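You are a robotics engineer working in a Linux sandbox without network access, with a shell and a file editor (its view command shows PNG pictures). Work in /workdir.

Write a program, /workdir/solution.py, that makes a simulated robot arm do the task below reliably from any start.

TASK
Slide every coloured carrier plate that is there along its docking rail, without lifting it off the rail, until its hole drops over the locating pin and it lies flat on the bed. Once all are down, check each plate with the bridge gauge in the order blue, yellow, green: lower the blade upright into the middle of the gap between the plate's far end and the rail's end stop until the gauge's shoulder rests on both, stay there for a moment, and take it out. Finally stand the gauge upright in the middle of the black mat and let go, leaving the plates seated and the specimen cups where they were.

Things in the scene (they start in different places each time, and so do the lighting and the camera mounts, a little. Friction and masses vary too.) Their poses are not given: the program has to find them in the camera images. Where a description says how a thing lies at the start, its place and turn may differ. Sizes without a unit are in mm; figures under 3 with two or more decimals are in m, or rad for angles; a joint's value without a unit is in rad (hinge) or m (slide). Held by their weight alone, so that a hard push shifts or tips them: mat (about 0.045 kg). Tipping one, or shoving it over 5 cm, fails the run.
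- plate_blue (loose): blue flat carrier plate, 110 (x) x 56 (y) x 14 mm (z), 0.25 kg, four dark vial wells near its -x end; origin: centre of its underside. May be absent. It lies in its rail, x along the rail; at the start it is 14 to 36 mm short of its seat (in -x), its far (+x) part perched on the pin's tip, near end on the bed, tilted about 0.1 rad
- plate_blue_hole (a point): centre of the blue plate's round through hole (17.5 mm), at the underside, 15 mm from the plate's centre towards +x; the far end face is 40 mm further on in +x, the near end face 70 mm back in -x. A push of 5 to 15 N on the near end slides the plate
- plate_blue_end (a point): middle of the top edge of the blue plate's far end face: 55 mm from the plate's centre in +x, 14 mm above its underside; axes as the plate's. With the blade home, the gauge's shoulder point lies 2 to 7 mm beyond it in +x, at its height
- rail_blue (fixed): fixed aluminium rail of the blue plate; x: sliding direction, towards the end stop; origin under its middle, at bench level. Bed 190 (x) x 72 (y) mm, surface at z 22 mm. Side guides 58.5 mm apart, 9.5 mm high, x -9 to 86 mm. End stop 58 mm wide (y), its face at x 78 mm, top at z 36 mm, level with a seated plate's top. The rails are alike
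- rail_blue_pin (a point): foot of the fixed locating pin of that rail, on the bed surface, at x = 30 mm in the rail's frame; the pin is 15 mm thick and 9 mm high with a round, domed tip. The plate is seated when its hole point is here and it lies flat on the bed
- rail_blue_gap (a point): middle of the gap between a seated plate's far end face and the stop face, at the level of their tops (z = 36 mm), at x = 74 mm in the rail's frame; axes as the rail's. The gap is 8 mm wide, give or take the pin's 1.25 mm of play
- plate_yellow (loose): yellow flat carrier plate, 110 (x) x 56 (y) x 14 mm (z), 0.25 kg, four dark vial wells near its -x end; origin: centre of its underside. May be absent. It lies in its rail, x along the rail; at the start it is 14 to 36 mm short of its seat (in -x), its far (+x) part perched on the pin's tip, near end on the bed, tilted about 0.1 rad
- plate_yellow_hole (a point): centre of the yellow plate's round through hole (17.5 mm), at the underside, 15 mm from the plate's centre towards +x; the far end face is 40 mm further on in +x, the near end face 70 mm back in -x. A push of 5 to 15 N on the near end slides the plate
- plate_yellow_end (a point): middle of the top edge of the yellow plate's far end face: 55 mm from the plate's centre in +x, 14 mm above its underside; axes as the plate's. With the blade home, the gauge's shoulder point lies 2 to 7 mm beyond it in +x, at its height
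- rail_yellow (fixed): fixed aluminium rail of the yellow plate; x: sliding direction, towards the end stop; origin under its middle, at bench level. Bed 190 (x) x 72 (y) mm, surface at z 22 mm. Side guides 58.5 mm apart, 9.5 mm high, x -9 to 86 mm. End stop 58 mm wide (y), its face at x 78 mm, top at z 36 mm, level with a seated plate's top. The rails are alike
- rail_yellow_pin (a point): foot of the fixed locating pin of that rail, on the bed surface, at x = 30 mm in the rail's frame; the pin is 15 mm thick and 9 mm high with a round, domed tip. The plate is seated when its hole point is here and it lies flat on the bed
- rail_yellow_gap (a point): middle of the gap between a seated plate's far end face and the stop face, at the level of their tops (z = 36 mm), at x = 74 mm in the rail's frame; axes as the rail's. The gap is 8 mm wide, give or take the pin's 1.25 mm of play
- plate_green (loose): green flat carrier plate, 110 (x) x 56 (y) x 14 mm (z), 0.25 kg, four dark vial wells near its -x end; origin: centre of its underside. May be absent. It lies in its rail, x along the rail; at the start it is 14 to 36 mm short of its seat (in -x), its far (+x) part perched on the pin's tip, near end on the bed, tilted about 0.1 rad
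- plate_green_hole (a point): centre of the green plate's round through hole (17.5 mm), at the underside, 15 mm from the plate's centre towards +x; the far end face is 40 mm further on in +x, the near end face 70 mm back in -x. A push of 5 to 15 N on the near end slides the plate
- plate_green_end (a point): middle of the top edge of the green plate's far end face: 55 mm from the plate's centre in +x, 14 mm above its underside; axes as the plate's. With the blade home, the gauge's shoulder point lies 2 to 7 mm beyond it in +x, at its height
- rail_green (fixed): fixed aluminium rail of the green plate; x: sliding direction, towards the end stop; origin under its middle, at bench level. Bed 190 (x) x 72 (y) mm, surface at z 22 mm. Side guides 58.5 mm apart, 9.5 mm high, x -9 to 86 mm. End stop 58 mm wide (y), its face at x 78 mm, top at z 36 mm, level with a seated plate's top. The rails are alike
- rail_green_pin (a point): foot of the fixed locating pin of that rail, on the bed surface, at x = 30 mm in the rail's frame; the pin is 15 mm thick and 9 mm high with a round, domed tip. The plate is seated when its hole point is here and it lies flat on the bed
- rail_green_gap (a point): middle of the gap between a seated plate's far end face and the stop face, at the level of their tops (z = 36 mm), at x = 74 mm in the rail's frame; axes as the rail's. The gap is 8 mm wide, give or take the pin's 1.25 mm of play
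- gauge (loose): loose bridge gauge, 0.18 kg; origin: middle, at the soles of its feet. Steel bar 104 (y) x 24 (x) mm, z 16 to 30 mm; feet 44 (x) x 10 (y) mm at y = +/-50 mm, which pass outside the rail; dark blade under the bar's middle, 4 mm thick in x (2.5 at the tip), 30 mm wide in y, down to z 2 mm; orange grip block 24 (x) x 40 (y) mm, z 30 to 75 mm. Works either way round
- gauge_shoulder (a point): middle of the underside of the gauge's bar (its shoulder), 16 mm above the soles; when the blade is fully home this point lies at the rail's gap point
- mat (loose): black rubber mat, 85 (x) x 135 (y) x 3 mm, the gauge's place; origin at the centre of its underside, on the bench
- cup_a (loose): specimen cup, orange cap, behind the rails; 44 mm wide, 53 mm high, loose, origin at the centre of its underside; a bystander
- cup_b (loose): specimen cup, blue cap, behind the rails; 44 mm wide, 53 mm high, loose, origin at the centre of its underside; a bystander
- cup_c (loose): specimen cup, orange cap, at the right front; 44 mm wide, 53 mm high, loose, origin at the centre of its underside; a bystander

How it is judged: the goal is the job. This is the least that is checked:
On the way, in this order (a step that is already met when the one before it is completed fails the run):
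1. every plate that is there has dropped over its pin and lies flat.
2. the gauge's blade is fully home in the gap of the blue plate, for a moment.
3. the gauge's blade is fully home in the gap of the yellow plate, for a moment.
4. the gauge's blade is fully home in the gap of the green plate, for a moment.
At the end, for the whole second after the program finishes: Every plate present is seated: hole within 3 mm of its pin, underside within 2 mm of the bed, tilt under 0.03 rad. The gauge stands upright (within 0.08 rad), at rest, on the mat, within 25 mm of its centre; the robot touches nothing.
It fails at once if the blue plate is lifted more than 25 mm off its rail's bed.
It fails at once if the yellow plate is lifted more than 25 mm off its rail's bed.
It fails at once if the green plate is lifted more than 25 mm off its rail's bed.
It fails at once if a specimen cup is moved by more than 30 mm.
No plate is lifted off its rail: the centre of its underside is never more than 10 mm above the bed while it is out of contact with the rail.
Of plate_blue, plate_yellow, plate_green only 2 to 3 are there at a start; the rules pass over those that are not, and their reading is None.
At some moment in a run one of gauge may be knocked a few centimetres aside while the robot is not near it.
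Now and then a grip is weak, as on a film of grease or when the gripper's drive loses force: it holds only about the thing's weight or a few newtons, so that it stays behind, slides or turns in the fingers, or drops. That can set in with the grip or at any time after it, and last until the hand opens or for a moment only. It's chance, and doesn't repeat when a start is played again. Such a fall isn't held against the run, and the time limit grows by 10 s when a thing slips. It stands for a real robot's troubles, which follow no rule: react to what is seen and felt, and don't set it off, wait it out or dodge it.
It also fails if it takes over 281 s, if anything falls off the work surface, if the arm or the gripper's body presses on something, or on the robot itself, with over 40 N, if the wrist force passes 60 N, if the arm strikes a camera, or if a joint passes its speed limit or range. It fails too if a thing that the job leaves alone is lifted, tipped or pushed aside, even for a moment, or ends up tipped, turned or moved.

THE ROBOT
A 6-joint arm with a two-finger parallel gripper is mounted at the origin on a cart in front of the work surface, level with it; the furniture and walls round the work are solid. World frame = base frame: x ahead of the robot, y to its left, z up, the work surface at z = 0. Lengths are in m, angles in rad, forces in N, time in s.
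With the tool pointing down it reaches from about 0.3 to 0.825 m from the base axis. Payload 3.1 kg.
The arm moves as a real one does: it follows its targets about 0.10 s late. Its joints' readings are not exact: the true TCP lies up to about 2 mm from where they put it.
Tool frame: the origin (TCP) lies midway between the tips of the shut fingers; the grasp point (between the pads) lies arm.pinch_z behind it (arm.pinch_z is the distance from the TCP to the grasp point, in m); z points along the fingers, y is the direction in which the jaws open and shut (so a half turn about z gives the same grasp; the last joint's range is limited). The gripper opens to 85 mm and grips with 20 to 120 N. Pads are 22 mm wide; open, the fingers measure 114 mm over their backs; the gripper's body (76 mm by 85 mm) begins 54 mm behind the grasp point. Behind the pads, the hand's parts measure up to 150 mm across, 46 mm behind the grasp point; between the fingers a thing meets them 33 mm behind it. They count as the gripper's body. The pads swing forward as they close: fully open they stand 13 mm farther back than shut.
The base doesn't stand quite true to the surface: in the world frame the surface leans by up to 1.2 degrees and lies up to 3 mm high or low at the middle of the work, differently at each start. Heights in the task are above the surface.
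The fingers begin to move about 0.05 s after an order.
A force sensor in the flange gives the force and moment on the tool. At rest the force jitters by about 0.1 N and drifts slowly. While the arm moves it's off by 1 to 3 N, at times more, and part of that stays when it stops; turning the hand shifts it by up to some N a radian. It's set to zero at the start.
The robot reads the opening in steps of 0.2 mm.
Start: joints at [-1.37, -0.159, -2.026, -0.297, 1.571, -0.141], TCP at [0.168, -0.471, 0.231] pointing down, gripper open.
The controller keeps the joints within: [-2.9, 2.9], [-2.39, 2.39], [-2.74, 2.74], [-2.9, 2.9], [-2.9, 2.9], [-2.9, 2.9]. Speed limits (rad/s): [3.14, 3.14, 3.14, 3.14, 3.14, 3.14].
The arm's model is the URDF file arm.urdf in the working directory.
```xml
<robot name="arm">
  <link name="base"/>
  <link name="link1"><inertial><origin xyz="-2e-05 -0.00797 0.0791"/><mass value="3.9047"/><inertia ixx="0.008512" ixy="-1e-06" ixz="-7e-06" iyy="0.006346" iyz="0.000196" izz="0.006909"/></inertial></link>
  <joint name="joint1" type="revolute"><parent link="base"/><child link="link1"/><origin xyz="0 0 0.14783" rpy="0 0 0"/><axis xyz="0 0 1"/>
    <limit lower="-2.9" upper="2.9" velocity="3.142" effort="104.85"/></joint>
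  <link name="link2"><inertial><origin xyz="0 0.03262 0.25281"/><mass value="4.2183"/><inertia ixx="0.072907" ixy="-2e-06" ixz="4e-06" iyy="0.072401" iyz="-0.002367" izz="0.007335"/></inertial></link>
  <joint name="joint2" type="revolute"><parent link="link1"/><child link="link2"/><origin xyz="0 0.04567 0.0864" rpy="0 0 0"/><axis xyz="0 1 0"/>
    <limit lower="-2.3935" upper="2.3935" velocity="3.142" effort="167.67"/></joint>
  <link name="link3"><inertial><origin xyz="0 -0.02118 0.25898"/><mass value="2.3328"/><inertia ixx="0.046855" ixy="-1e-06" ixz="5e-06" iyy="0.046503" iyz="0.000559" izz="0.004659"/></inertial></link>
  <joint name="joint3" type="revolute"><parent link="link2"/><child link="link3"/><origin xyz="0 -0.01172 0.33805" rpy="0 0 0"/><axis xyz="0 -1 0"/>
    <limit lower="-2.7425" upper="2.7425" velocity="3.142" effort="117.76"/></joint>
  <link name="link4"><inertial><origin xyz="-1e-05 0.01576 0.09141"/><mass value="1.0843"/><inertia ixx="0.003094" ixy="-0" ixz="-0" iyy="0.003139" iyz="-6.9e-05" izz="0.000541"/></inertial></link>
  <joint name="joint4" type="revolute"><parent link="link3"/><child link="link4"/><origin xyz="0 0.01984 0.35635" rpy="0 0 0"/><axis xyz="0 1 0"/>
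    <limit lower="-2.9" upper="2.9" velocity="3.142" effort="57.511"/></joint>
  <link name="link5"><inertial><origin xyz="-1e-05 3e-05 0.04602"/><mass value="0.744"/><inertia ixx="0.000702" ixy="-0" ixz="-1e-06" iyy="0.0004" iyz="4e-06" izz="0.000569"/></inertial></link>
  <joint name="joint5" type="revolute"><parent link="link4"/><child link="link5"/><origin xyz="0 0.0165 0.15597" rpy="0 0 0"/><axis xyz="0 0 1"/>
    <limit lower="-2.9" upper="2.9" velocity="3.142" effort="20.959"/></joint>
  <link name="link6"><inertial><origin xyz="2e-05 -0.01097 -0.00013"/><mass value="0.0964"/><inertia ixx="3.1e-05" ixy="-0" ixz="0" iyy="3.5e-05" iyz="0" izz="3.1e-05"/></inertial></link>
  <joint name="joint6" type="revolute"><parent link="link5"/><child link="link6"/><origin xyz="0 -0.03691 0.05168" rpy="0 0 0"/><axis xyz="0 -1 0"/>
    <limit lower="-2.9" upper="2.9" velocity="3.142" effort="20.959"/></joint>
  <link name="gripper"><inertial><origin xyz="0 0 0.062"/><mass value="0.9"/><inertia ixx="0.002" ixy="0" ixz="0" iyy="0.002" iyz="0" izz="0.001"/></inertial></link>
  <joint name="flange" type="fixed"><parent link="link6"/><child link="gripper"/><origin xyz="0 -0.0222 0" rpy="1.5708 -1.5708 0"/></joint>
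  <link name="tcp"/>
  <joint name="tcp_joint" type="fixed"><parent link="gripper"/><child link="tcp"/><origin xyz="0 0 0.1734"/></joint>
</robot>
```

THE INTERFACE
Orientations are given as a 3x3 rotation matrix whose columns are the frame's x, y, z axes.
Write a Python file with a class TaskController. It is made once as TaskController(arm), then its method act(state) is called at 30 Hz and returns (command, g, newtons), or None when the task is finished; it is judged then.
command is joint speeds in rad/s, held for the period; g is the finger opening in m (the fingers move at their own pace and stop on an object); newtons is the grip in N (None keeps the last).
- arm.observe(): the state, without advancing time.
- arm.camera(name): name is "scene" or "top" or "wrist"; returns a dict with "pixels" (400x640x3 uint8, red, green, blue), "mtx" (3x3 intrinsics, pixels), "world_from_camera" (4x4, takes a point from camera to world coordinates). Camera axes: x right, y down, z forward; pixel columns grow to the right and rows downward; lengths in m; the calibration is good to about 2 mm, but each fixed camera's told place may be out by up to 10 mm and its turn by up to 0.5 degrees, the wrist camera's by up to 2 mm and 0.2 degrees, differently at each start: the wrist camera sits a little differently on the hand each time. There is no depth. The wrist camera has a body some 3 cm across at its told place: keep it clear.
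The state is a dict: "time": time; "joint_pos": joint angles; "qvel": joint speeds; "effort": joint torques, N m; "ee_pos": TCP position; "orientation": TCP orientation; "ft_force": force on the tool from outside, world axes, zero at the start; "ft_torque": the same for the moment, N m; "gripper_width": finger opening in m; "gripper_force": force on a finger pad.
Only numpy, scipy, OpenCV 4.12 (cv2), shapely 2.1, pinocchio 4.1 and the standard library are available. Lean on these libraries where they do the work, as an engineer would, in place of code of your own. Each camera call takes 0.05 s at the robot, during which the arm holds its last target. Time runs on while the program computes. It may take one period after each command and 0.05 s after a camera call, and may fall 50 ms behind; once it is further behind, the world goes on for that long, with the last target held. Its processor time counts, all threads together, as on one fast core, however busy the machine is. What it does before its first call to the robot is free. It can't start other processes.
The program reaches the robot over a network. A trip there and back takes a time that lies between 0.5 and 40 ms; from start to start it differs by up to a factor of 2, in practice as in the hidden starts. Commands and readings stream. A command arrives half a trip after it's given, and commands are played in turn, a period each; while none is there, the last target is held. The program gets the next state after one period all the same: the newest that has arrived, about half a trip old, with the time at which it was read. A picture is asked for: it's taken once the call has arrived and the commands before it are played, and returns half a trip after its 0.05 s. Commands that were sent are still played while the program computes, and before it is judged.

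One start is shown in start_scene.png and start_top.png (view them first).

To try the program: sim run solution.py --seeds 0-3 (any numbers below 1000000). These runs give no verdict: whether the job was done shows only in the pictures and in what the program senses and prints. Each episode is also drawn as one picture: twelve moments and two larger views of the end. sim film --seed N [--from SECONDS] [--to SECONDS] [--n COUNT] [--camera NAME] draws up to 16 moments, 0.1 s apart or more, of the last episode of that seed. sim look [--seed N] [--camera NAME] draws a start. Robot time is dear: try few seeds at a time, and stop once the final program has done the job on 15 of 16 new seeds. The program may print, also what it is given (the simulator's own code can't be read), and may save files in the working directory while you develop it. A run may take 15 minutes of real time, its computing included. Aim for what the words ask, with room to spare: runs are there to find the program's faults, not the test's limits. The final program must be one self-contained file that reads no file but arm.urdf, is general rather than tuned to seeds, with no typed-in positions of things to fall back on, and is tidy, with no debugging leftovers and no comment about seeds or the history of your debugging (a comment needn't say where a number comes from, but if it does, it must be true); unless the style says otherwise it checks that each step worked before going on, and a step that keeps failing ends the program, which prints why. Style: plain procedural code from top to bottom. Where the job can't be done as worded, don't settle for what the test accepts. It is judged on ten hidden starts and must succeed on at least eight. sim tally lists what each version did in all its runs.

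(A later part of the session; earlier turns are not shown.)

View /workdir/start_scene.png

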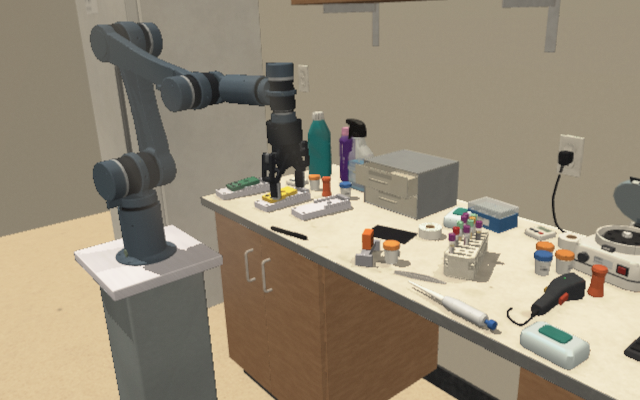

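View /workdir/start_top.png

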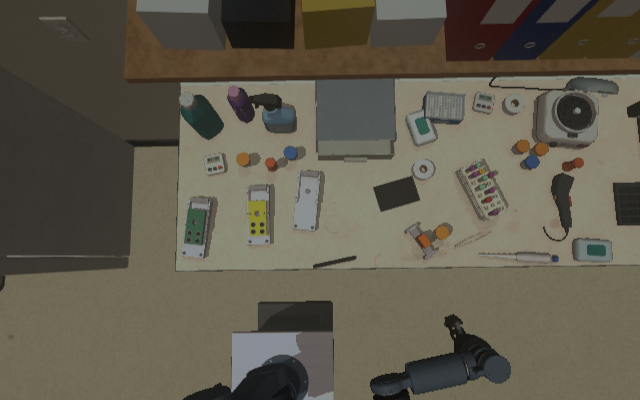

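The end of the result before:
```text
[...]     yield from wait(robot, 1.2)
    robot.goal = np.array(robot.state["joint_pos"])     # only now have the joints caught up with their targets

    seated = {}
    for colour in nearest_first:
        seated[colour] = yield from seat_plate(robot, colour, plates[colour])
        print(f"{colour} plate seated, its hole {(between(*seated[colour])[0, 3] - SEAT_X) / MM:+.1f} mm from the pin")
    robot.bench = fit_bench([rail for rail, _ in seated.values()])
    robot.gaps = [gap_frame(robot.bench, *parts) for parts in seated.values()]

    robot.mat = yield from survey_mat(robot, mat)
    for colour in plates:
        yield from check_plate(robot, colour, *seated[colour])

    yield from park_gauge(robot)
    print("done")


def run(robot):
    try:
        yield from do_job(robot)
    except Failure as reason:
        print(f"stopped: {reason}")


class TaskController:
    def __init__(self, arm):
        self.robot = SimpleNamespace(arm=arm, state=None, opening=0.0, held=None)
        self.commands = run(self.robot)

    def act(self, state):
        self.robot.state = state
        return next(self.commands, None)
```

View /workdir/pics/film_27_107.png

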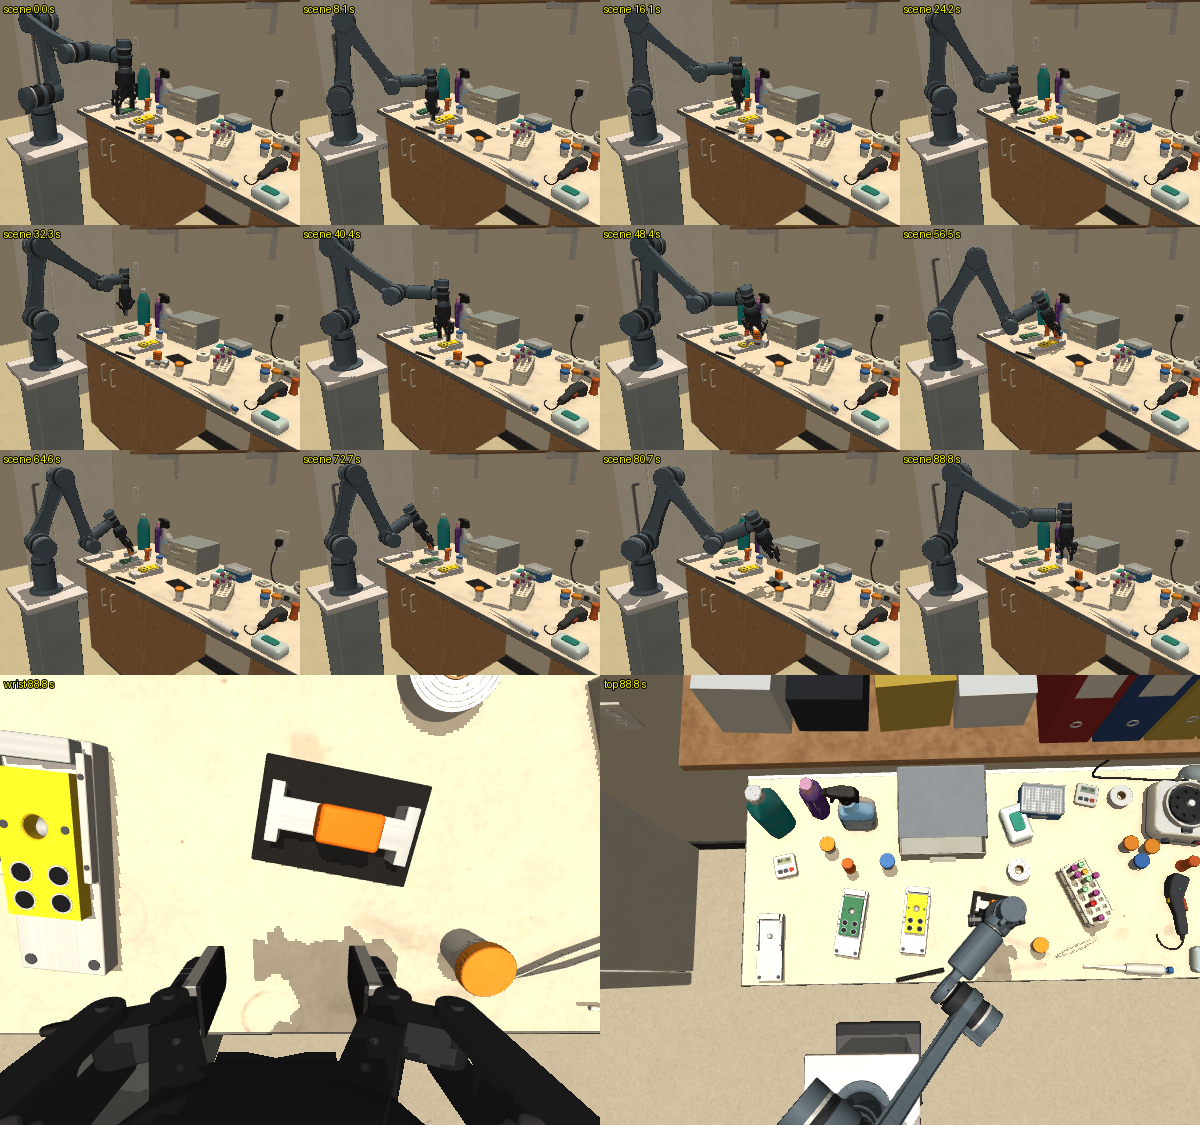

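```bash
cd /workdir; ls d | head -80; cat d/out_106-107.txt; grep -il "left alone" d/*.txt; sim --help; sim tally --help
```

```text
collect.pkl
out_100-101.txt
out_102-103.txt
out_104-105.txt
out_106-107.txt
probe.pkl
run_26957810_2084.l
run_26957810_2084.v
run_27185399_2104.l
run_27185399_2104.v
run_27487125_2195.l
run_27487125_2195.v
run_27819220_2215.l
run_27819220_2215.v
run_28170322_2337.l
run_28170322_2337.v
run_28170322_2338.l
run_28170322_2338.v
run_28170618_2339.l
run_28170618_2339.v
run_28376727_2453.l
run_28376727_2453.v
run_28376746_2461.l
run_28376746_2461.v
run_28377138_2457.l
run_28377138_2457.v
run_29611745_2638.l
run_29611745_2638.v
run_29611758_2634.l
run_29611758_2634.v
run_29793449_2700.l
run_29793449_2700.v
run_29793463_2701.l
run_29793463_2701.v
run_30084379_2803.l
run_30084379_2803.v
x1.pkl
seed 106: ran (115.71 s, 0.84 s of it while the program computed)
  peaks (forces smoothed over 0.04 s; joint_speed as a share of its limit): {'wrist_N': 19.42, 'joint_speed': 0.65}
  printed:
    green plate seated, its hole +1.3 mm from the pin
    yellow plate seated, its hole +1.2 mm from the pin
    blue plate seated, its hole +1.3 mm from the pin
    blue plate checked, the blade +0.7 mm from the middle of the gap, the shoulder +0.3 mm from its top
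    yellow plate checked, the blade +0.4 mm from the middle of the gap, the shoulder -0.1 mm from its top
    green plate checked, the blade +0.4 mm from the middle of the gap, the shoulder +0.5 mm from its top
    the gauge stands 1.3 mm from the middle of the mat
    done
seed 107: ran (88.77 s, 2.92 s of it while the program computed)
  peaks (forces smoothed over 0.04 s; joint_speed as a share of its limit): {'wrist_N': 17.94, 'joint_speed': 0.64}
  printed:
    yellow plate seated, its hole +1.3 mm from the pin
    green plate seated, its hole +1.3 mm from the pin
    yellow plate checked, the blade -0.2 mm from the middle of the gap, the shoulder -2.4 mm from its top
    the gauge has slipped in the fingers
    green plate checked, the blade -0.1 mm from the middle of the gap, the shoulder +0.1 mm from its top
    the gauge stands 1.3 mm from the middle of the mat
    done
seed 106 drawn, picture: /workdir/pics/film_27_106.png
seed 107 drawn, picture: /workdir/pics/film_27_107.png
2 run
usage: sim [-h] {run,look,film,tally} ...

positional arguments:
  {run,look,film,tally}

options:
  -h, --help            show this help message and exit
usage: sim tally [-h] [program]

positional arguments:
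  program

options:
  -h, --help  show this help message and exit
```

```bash
cd /workdir; cat d/out_102-103.txt d/out_104-105.txt; sim film --seed 107 --from 44 --to 66 --n 16 --camera wrist; ls -lt pics | head -50; for f in d/run_278*.l d/run_281*.l; do echo $f; head -c 300 $f | strings | head -3; done
```

```text
seed 102: ran (127.61 s, 4.18 s of it while the program computed)
  peaks (forces smoothed over 0.04 s; joint_speed as a share of its limit): {'wrist_N': 21.49, 'joint_speed': 0.65}
  printed:
    blue plate seated, its hole +1.3 mm from the pin
    yellow plate seated, its hole +1.4 mm from the pin
    the gauge has slipped in the fingers
    blue plate checked, the blade +0.6 mm from the middle of the gap, the shoulder +1.9 mm from its top
    yellow plate checked, the blade +1.0 mm from the middle of the gap, the shoulder +0.9 mm from its top
    the gauge stands 1.4 mm from the middle of the mat
    done
seed 103: ran (121.46 s, 2.66 s of it while the program computed)
  peaks (forces smoothed over 0.04 s; joint_speed as a share of its limit): {'wrist_N': 16.5, 'joint_speed': 0.65}
  printed:
    yellow plate seated, its hole +1.2 mm from the pin
    blue plate seated, its hole +1.2 mm from the pin
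    green plate seated, its hole +1.1 mm from the pin
    blue plate checked, the blade +0.7 mm from the middle of the gap, the shoulder +0.5 mm from its top
    yellow plate checked, the blade +0.6 mm from the middle of the gap, the shoulder +0.2 mm from its top
    green plate checked, the blade +0.9 mm from the middle of the gap, the shoulder +0.8 mm from its top
    the gauge stands 1.3 mm from the middle of the mat
    done
seed 102 drawn, picture: /workdir/pics/film_24_102.png
seed 103 drawn, picture: /workdir/pics/film_24_103.png
2 run
seed 104: ran (85.33 s, 0.71 s of it while the program computed)
  peaks (forces smoothed over 0.04 s; joint_speed as a share of its limit): {'wrist_N': 16.91, 'joint_speed': 0.65}
  printed:
    yellow plate seated, its hole +1.3 mm from the pin
    green plate seated, its hole +1.3 mm from the pin
    yellow plate checked, the blade +0.3 mm from the middle of the gap, the shoulder -0.6 mm from its top
    green plate checked, the blade +0.7 mm from the middle of the gap, the shoulder -0.2 mm from its top
    the gauge stands 2.1 mm from the middle of the mat
    done
seed 105: ran (127.92 s, 10.54 s of it while the program computed)
  peaks (forces smoothed over 0.04 s; joint_speed as a share of its limit): {'wrist_N': 17.82, 'joint_speed': 0.67}
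  printed:
    green plate seated, its hole +1.3 mm from the pin
    blue plate seated, its hole +1.2 mm from the pin
    the gauge has slipped in the fingers
    blue plate checked, the blade +0.7 mm from the middle of the gap, the shoulder +1.3 mm from its top
    green plate checked, the blade +0.7 mm from the middle of the gap, the shoulder +1.3 mm from its top
    the gauge stands 1.6 mm from the middle of the mat
    done
seed 104 drawn, picture: /workdir/pics/film_21_104.png
seed 105 drawn, picture: /workdir/pics/film_21_105.png
2 run
picture: /workdir/pics/part_5_107.png
total 26676
-rw-r--r-- 1 agent agent 928806 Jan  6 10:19 part_5_107.png
-rw-r--r-- 1 agent agent 821659 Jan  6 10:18 film_21_105.png
-rw-r--r-- 1 agent agent 813982 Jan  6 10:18 film_21_104.png
-rw-r--r-- 1 agent agent 843421 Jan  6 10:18 film_24_103.png
-rw-r--r-- 1 agent agent 797693 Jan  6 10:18 film_24_102.png
-rw-r--r-- 1 agent agent 809739 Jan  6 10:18 film_27_107.png
-rw-r--r-- 1 agent agent 876306 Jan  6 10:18 film_27_106.png
-rw-r--r-- 1 agent agent 868340 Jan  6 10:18 film_25_101.png
-rw-r--r-- 1 agent agent 843491 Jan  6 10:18 film_25_100.png
-rw-r--r-- 1 agent agent 804675 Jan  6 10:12 film_19_15.png
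-rw-r--r-- 1 agent agent 596287 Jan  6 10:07 part_4_15.png
-rw-r--r-- 1 agent agent 845323 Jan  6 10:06 film_18_13.png
-rw-r--r-- 1 agent agent 849624 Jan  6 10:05 film_17_15.png
-rw-r--r-- 1 agent agent 804343 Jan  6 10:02 film_16_15.png
-rw-r--r-- 1 agent agent 845512 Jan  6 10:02 film_15_13.png
-rw-r--r-- 1 agent agent 440216 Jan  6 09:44 part_3_12.png
-rw-r--r-- 1 agent agent 850294 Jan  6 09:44 film_13_12.png
-rw-r--r-- 1 agent agent 837412 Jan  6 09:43 film_12_13.png
-rw-r--r-- 1 agent agent 770972 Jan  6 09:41 film_14_15.png
-rw-r--r-- 1 agent agent 535444 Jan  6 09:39 part_2_20.png
-rw-r--r-- 1 agent agent 830438 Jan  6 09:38 film_11_2.png
-rw-r--r-- 1 agent agent 816260 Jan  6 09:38 film_10_17.png
-rw-r--r-- 1 agent agent 806620 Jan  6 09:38 film_9_20.png
-rw-r--r-- 1 agent agent 889954 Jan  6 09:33 film_8_21.png
-rw-r--r-- 1 agent agent 848982 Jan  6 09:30 film_7_2.png
-rw-r--r-- 1 agent agent 791881 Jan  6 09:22 film_6_2.png
-rw-r--r-- 1 agent agent 789947 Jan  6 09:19 film_5_4.png
-rw-r--r-- 1 agent agent 668717 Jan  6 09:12 part_1_4.png
-rw-r--r-- 1 agent agent 318978 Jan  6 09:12 part_0_4.png
-rw-r--r-- 1 agent agent 739979 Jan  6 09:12 film_4_4.png
-rw-r--r-- 1 agent agent 741016 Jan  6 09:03 film_3_0.png
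-rw-r--r-- 1 agent agent 756191 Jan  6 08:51 film_2_0.png
-rw-r--r-- 1 agent agent 309253 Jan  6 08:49 look_8.png
-rw-r--r-- 1 agent agent 286603 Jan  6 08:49 look_7.png
-rw-r--r-- 1 agent agent 314966 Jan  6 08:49 look_6.png
-rw-r--r-- 1 agent agent 312548 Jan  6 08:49 look_5.png
-rw-r--r-- 1 agent agent 311236 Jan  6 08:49 look_4.png
-rw-r--r-- 1 agent agent 318709 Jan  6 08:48 look_3.png
-rw-r--r-- 1 agent agent 310826 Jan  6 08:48 look_2.png
-rw-r--r-- 1 agent agent 309180 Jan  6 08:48 look_1.png
d/run_27819220_2215.l
d/run_28170322_2337.l
d/run_28170322_2338.l
d/run_28170618_2339.l
bash: strings: command not found
bash: strings: command not found
bash: strings: command not found
bash: strings: command not found
```

View /workdir/pics/part_5_107.png

```bash
cd /workdir; python3 -c "
import cv2,numpy as np
rows=[]
for f in ['film_9_20','film_10_17','film_11_2']:
    a=cv2.imread('pics/'+f+'.png'); rows.append(a[675:])
cv2.imwrite('m1.png',np.vstack(rows))
"; cat devtail.py; cat viz.py
```

View /workdir/m1.png

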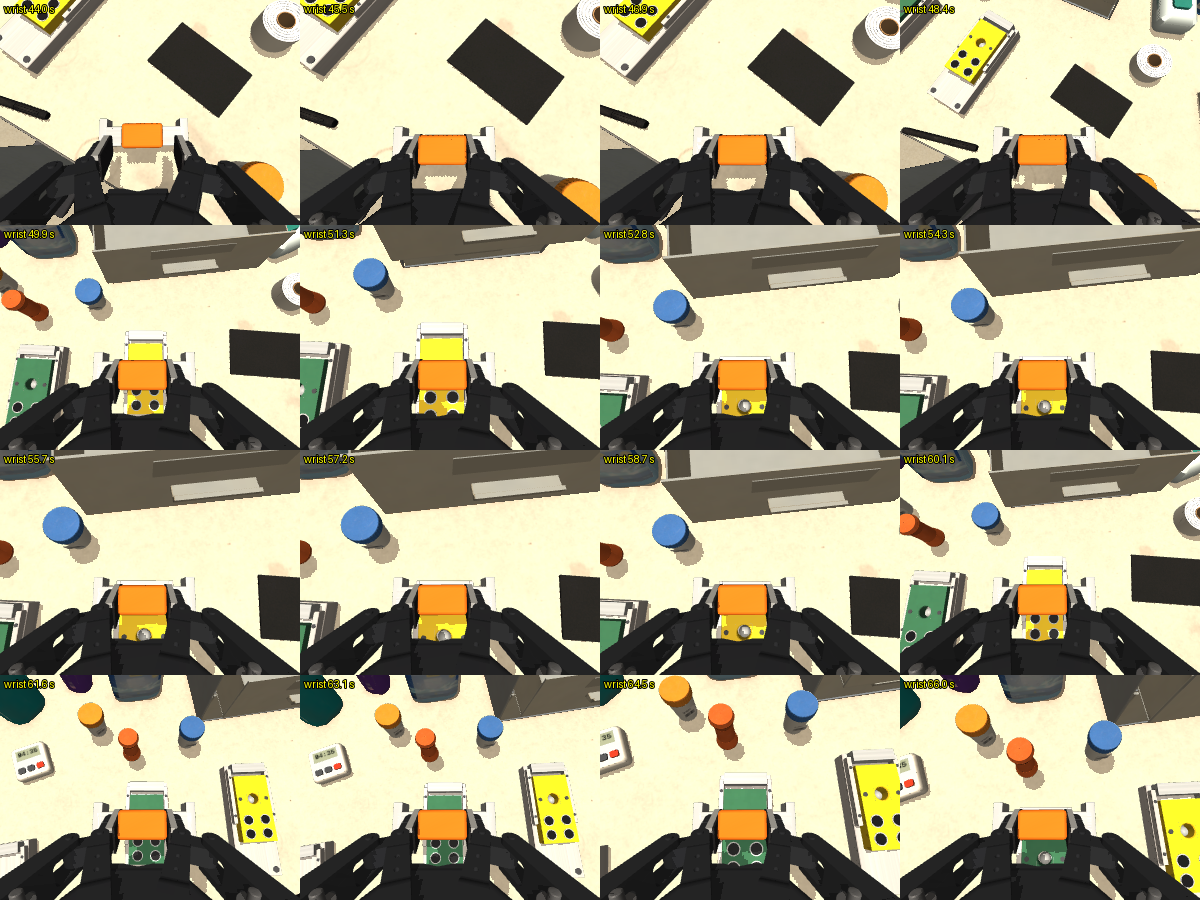

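```text

# ---- development harness
import pickle, time as _t, os
exec(open('viz.py').read())
np.set_printoptions(precision=3,suppress=True,linewidth=200)
_N=f'd/run_{int(_t.time()*1000)%10**8}_{os.getpid()}';_F=open(_N+'.v','wb');_V=[];_L=[];_R=[None];_pr=print
def print(*a): _pr(f"[{_R[0].state['time']:.1f}]",*a)
_tv=take_view
def take_view(robot,name):
    v=_tv(robot,name);_V.append(dict(rgb=v.rgb.astype(np.uint8),mtx=v.mtx,camera=v.camera,t=robot.state['time'],tool=measured(robot),held=robot.held,name=name));pickle.dump(_V[-1],_F);_F.flush();return v
_fp=fit_pose;_S=[]
def fit_pose(*a):
    r=_fp(*a);_S.append(r);return r
def _sup(T):
    return min(_S,key=lambda r:np.abs(r[0]-T).max())[1].round(2)
def _wrap(name,fn):
    f=globals()[name]
    def g(*a,**k):
        _S.clear();r=f(*a,**k);fn(r,*a);return r
    globals()[name]=g
_wrap('fit_plate',lambda r,*a:r is None and print('plate NONE',[s[1] for s in _S]))
_wrap('fit_rail',lambda r,v,p:(r is None or between(r,p)[0,3]>.01) and print('rail',len(_V)-1,*(('NONE',[s[1] for s in _S]) if r is None else (sh(r),_sup(r),'plate',sh(between(r,p))))))
_wrap('fit_bench',lambda r,*a:print('bench',sh(r)))
_wrap('fit_gauge',lambda r,*a:print('gauge',len(_V)-1,len(_S),*(('NONE',max(_S,key=lambda s:s[1].sum())[1]) if r is None else (sh(r),_sup(r)))))
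_wrap('fit_held',lambda r,v,t,*a:(r is None or len(_S)>1 or _sup(t@r).sum()<1.5) and print('held',len(_V)-1,len(_S),*(('NONE',max(_S,key=lambda s:s[1].sum())[1]) if r is None else (sh(GRIP@r),_sup(t@r)))))
_cr=creep
def creep(robot,d,dist,lim,**k):
    i=len(_L);P=planned(robot);p=P[:3,3];r=yield from _cr(robot,d,dist,lim,**k)
    F=np.array([s['ft_force'] for s,_ in _L[i+8:]]);f0=F[:4].mean(0);F=F-f0
    if robot.held is not None and abs(dist-RISE-7*MM)<1e-6:
        n=(P@robot.held)[:3,0];e=np.array([(s['ee_pos']-p)@n for s,_ in _L[i+11:]])*1000
        f=yield from wait(robot,.4)
        print('  insert',r,'lat',e[::6].round(1),'Fx',(F@n)[-40::8].round(1),'rest',(f-f0).round(1),'end',((robot.state['ee_pos']-p)@(P@robot.held)[:3,:3]*1000).round(1))
    elif abs(d[2])<.1 and dist<.012 and not r: print('  push',r,round((robot.state['ee_pos']-p)@d*1000,1),'z',round((robot.state['ee_pos']-p)[2]*1000,1),'q3',robot.goal[2].round(2))
    return r
_wrap('refit_gap',lambda r,v,c,rail,plate:print('refit',len(_V)-1,[s[1].round(2) for s in _S],sh(between(rail,r[0]))[:2],sh(between(plate,r[1]))[:2],'gap',round(78-55-between(*r)[0,3]*1000,2)))
_run=run
def run(robot):
    _R[0]=robot;print(_N)
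    for c in _run(robot):
        _L.append((robot.state,robot.goal))
        if _OPEN[0]<=robot.state['time']<_OPEN[1]: c=(c[0],_OPEN[2],c[2])
        yield c
    pickle.dump(_L,open(_N+'.l','wb'))

_OPEN=[-1,-1,0];_CNT={}
def _hook(name):
    f=globals()[name]
    def g(robot,*a,**k):
        _CNT[name]=_CNT.get(name,0)+1
        for n,i,delay,dur,w in DROPS:
            if n==name and i==_CNT[name]: _OPEN[:]=robot.state['time']+delay,robot.state['time']+delay+dur,w;print('INJECT',n,i,delay,dur)
        return (yield from f(robot,*a,**k))
    globals()[name]=g
for _n in ('carry','raise_gauge','steady_at'): _hook(_n)
def overlay(v,items,crop=None,k=4):
    im=cv2.resize(v.rgb[...,::-1].astype(np.uint8),None,fx=k,fy=k,interpolation=cv2.INTER_CUBIC);al=[]
    for model,T in items:
        for e in model(v,T):
            P=project(v,apply(T,e[0]));al.append(P)
            for p in P: cv2.circle(im,((p+.5)*k-.5).round().astype(int),2,(0,0,255),-1)
    c=np.vstack(al);c=(c.min(0)+c.max(0))/2
    return cv2.getRectSubPix(im,crop or (1000,600),tuple((c*k).astype(float)))
def sh(T): return np.r_[T[:3,3]*1000,pin.log3(T[:3,:3])]
def mont(ims,n,name='m.png'):
    ims=ims+[ims[0]*0]*(-len(ims)%n)
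    cv2.imwrite(name,np.vstack([np.hstack(ims[i:i+n]) for i in range(0,len(ims),n)]))
np.set_printoptions(precision=4,suppress=True,linewidth=200)
def load(n):
    import pickle
    V=[];f=open(n+'.v','rb')
    while True:
        try: d=pickle.load(f)
        except EOFError: return V
        d['rgb']=d['rgb'].astype(np.float32);V.append(SimpleNamespace(**d))
```

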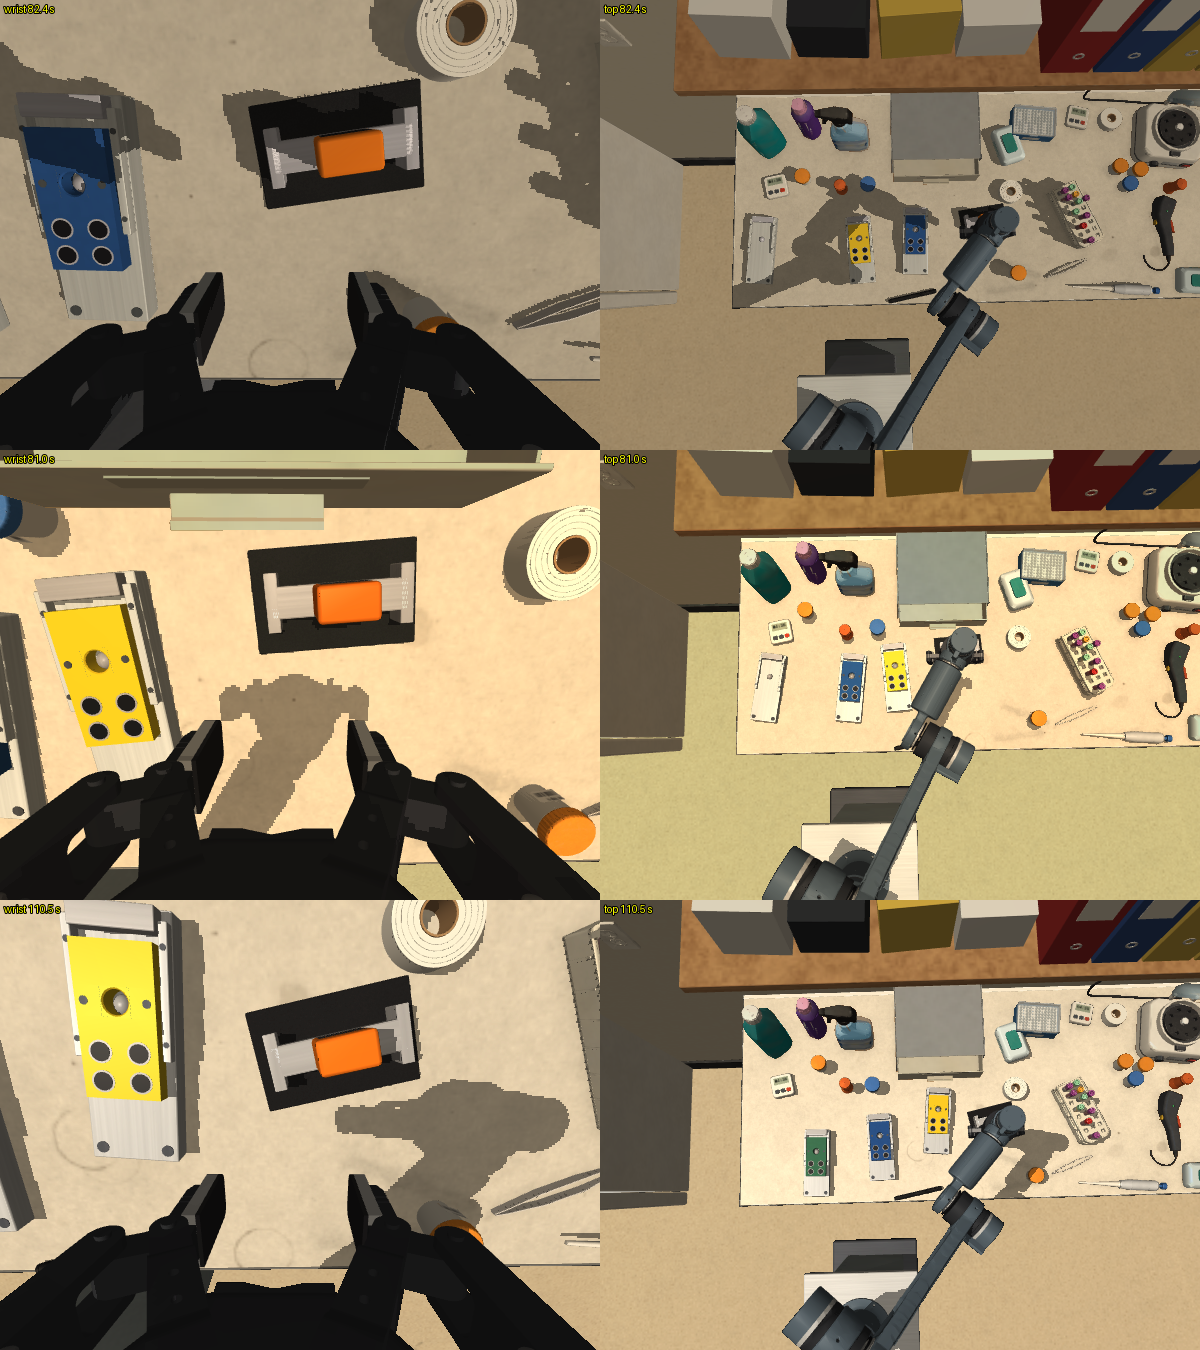

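View /workdir/pics/part_2_20.png

```bash
cd /workdir; for s in 20 17 2; do sim film --seed $s --from 0 --to 200 --n 2 --camera top; done
```

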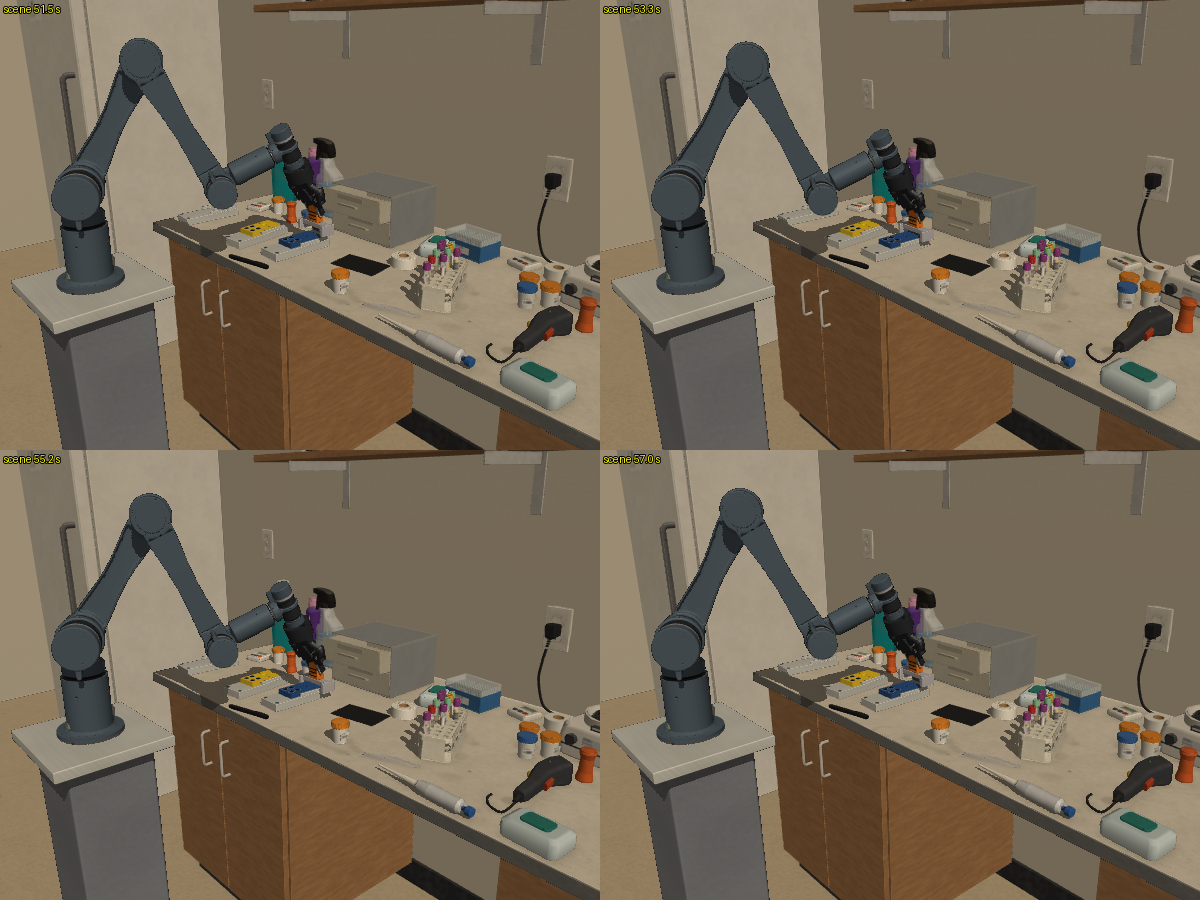

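```text
picture: /workdir/pics/part_6_20.png
picture: /workdir/pics/part_7_17.png
picture: /workdir/pics/part_8_2.png
```

```bash
cd /workdir; python3 -c "
import cv2,numpy as np
rows=[]
for f in ['part_6_20','part_7_17','part_8_2']:
    a=cv2.imread('pics/'+f+'.png'); print(a.shape)
    h,w=a.shape[:2]
    A=a[:450,:600];B=a[:450,600:1200]
    D=np.clip(cv2.absdiff(A,B).astype(int)*3,0,255).astype(np.uint8)
    rows.append(np.hstack([cv2.resize(x[80:330,120:520],None,fx=1.6,fy=1.6) for x in (A,B,D)]))
cv2.imwrite('m1.png',np.vstack(rows))
"
```

View /workdir/m1.png

```text
(450, 1200, 3)
(450, 1200, 3)
(450, 1200, 3)
```

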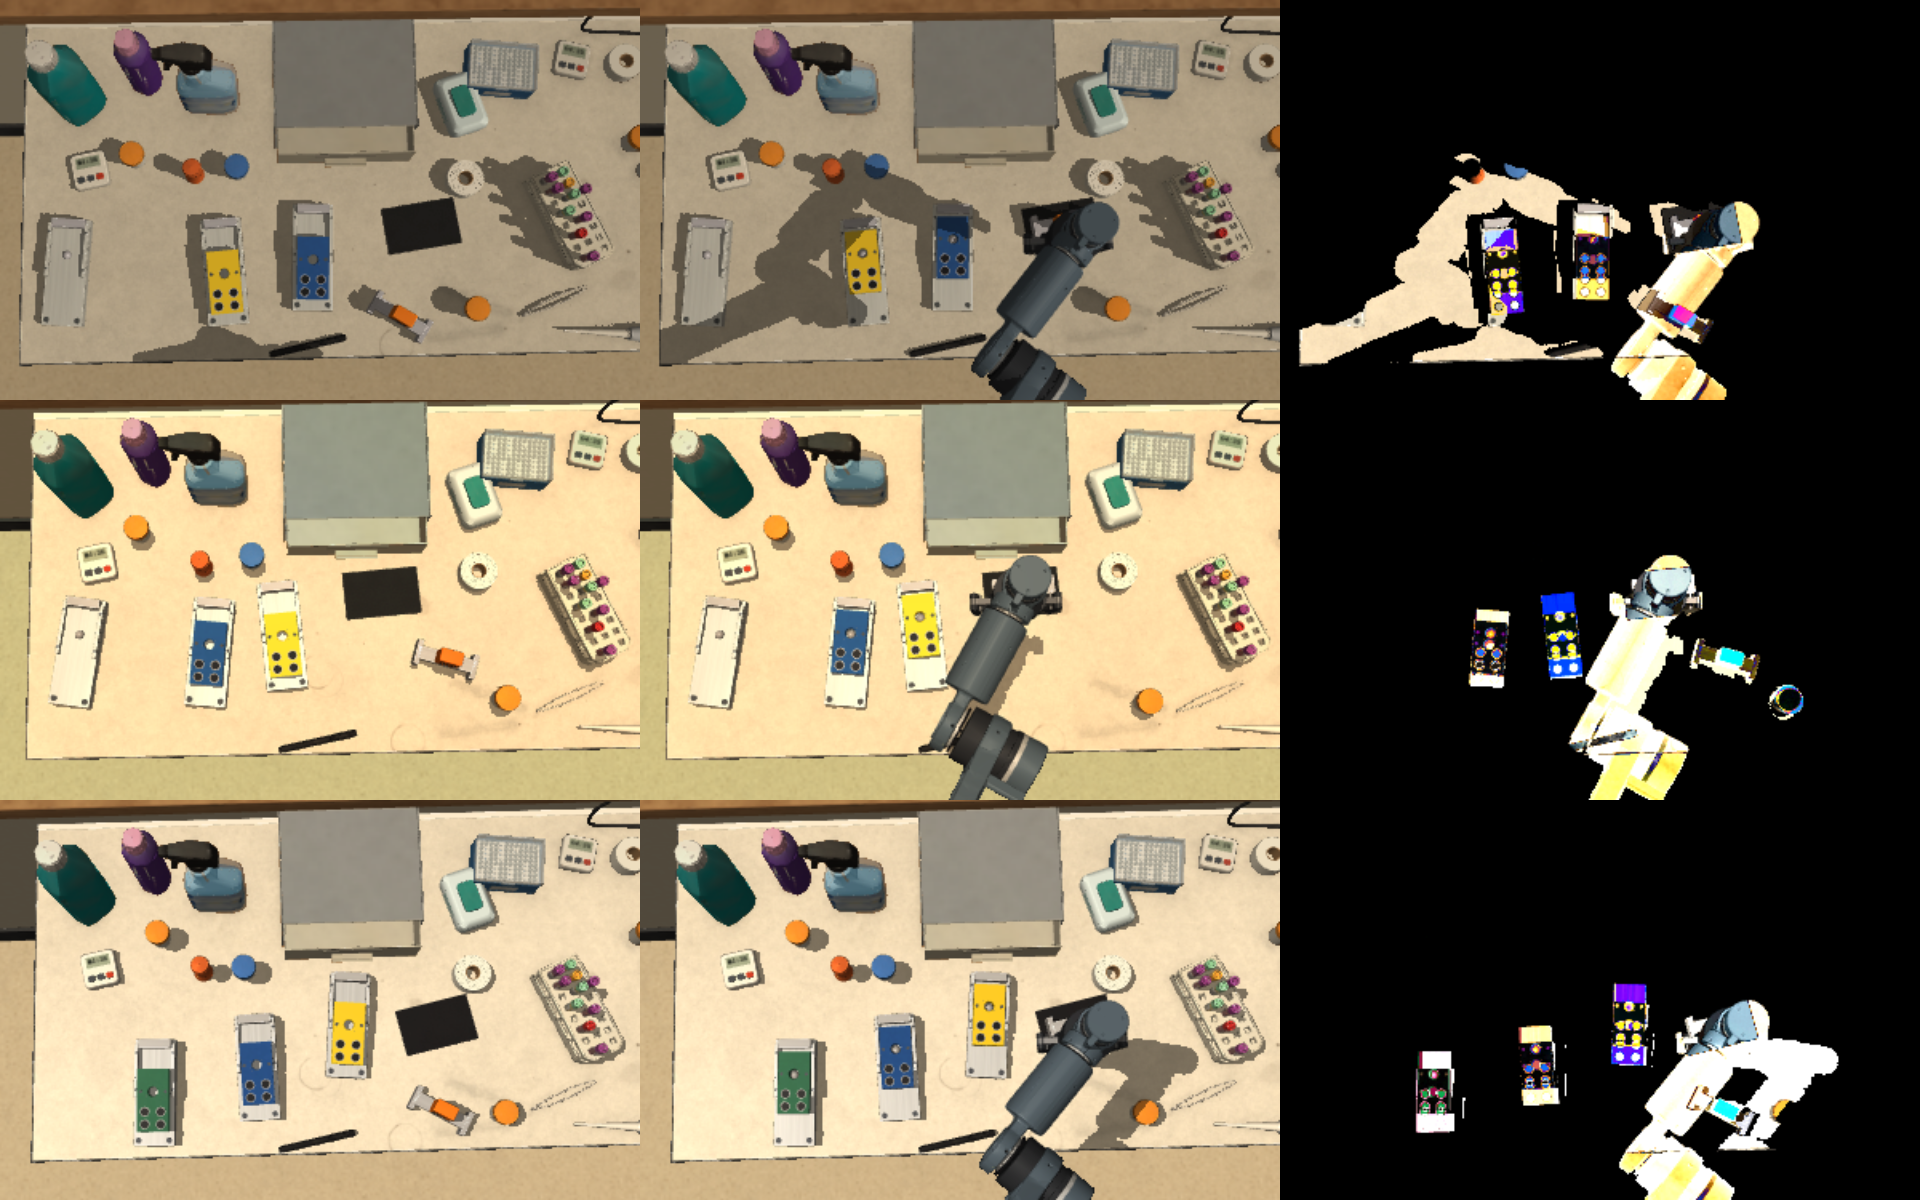

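```bash
cd /workdir; sim film --seed 17 --from 0 --to 50 --n 16 --camera top; sed -n 470,560p solution.py
```

View /workdir/pics/part_9_17.png

```text
picture: /workdir/pics/part_9_17.png
                              for guess in guesses), key=lambda fit: fit[1].sum())
        if support[0] > 0.6 and support.sum() > 1.25:
            return between(tool, gauge)
    return None


# ---------------------------------------------------------------- moving the arm

MODEL = pin.buildModelFromUrdf("arm.urdf")
DATA = MODEL.createData()
TCP = MODEL.getFrameId("tcp")
DOWN = pose(rx=np.pi)           # the tool pointing down in a level frame

# The tool in the gauge's frame. The jaws close across y and the hand leans back, which keeps it
# away from whatever stands or overhangs just beyond a rail's stop, and puts the wrist camera
# straight above the gauge.
GRIP = pose(z=60 * MM, ry=-0.45) @ DOWN @ pose(z=12 * MM)


def tool_pose(joints):
    pin.framesForwardKinematics(MODEL, DATA, joints)
    return DATA.oMf[TCP].homogeneous.copy()


def joints_for(target, joints):
    """Inverse kinematics, from nearby joint angles."""
    for _ in range(20):
        now = tool_pose(joints)
        error = np.r_[target[:3, 3] - now[:3, 3], pin.log3(target[:3, :3] @ now[:3, :3].T)]
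        if np.abs(error).max() < 1e-6 and (np.abs(joints) < MODEL.upperPositionLimit - 0.02).all():
            return joints
        jacobian = pin.computeFrameJacobian(MODEL, DATA, joints, TCP, pin.LOCAL_WORLD_ALIGNED)
        joints = joints + np.linalg.solve(jacobian, error)
    raise Failure(f"the arm cannot reach {target[:3, 3].round(3)}")


def planned(robot):
    return tool_pose(robot.goal)


def measured(robot):
    return tool_pose(robot.state["joint_pos"])


def fingers_empty(robot):
    return robot.state["gripper_width"] < 18 * MM


def go_to(robot, joints):
    """Order joint angles: one period, or more if that would be too fast. Notes where a held gauge is."""
    count = int(np.abs(joints - robot.goal).max() / PERIOD / 2.2) + 1
    speeds = (joints - robot.goal) / PERIOD / count
    robot.goal = joints
    for _ in range(count):
        yield speeds, robot.opening, GRIP_NEWTONS
    if robot.held is not None and not fingers_empty(robot):
        robot.gauge_place = measured(robot)


def wait(robot, seconds):
    """Stand still; returns the mean force over the last part of the time."""
    forces = []
    for _ in range(round(seconds / PERIOD)):
        yield from go_to(robot, robot.goal)
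        forces.append(robot.state["ft_force"])
    return np.mean(forces[-5:], axis=0)


def look(robot):
    yield from wait(robot, 0.6)
    return take_view(robot, "wrist")


def straight_line(start, target, speed):
    """Tool poses, one per period, along a line. The hand turns the way that keeps the last joint in range."""
    yaws = [bearing(frame) + wrap(heading(frame) - bearing(frame)) for frame in (start, target)]
    shift, turn = target[:3, 3] - start[:3, 3], yaws[1] - yaws[0]
    tilt = pin.log3(between(pose(rz=turn) @ start, target)[:3, :3])
    distance, angle = np.linalg.norm(shift), abs(turn) + 2 * np.linalg.norm(tilt)
    count = int(max(distance / speed, 2.8 * np.sqrt(distance), angle, np.sqrt(angle), 0.2) / PERIOD)
    for s in np.linspace(0, 1, count + 1)[1:]:
        s = s ** 3 * (10 - 15 * s + 6 * s * s)
        frame = pose(rz=s * turn) @ start @ pose(0, 0, 0, *(s * tilt))
        frame[:3, 3] = start[:3, 3] + s * shift
        yield frame


def reachable(robot, waypoints):
    """Whether the arm can follow lines through tool poses with its elbow, wrist and camera in the clear."""
    joints = robot.goal
    for target in waypoints:
```

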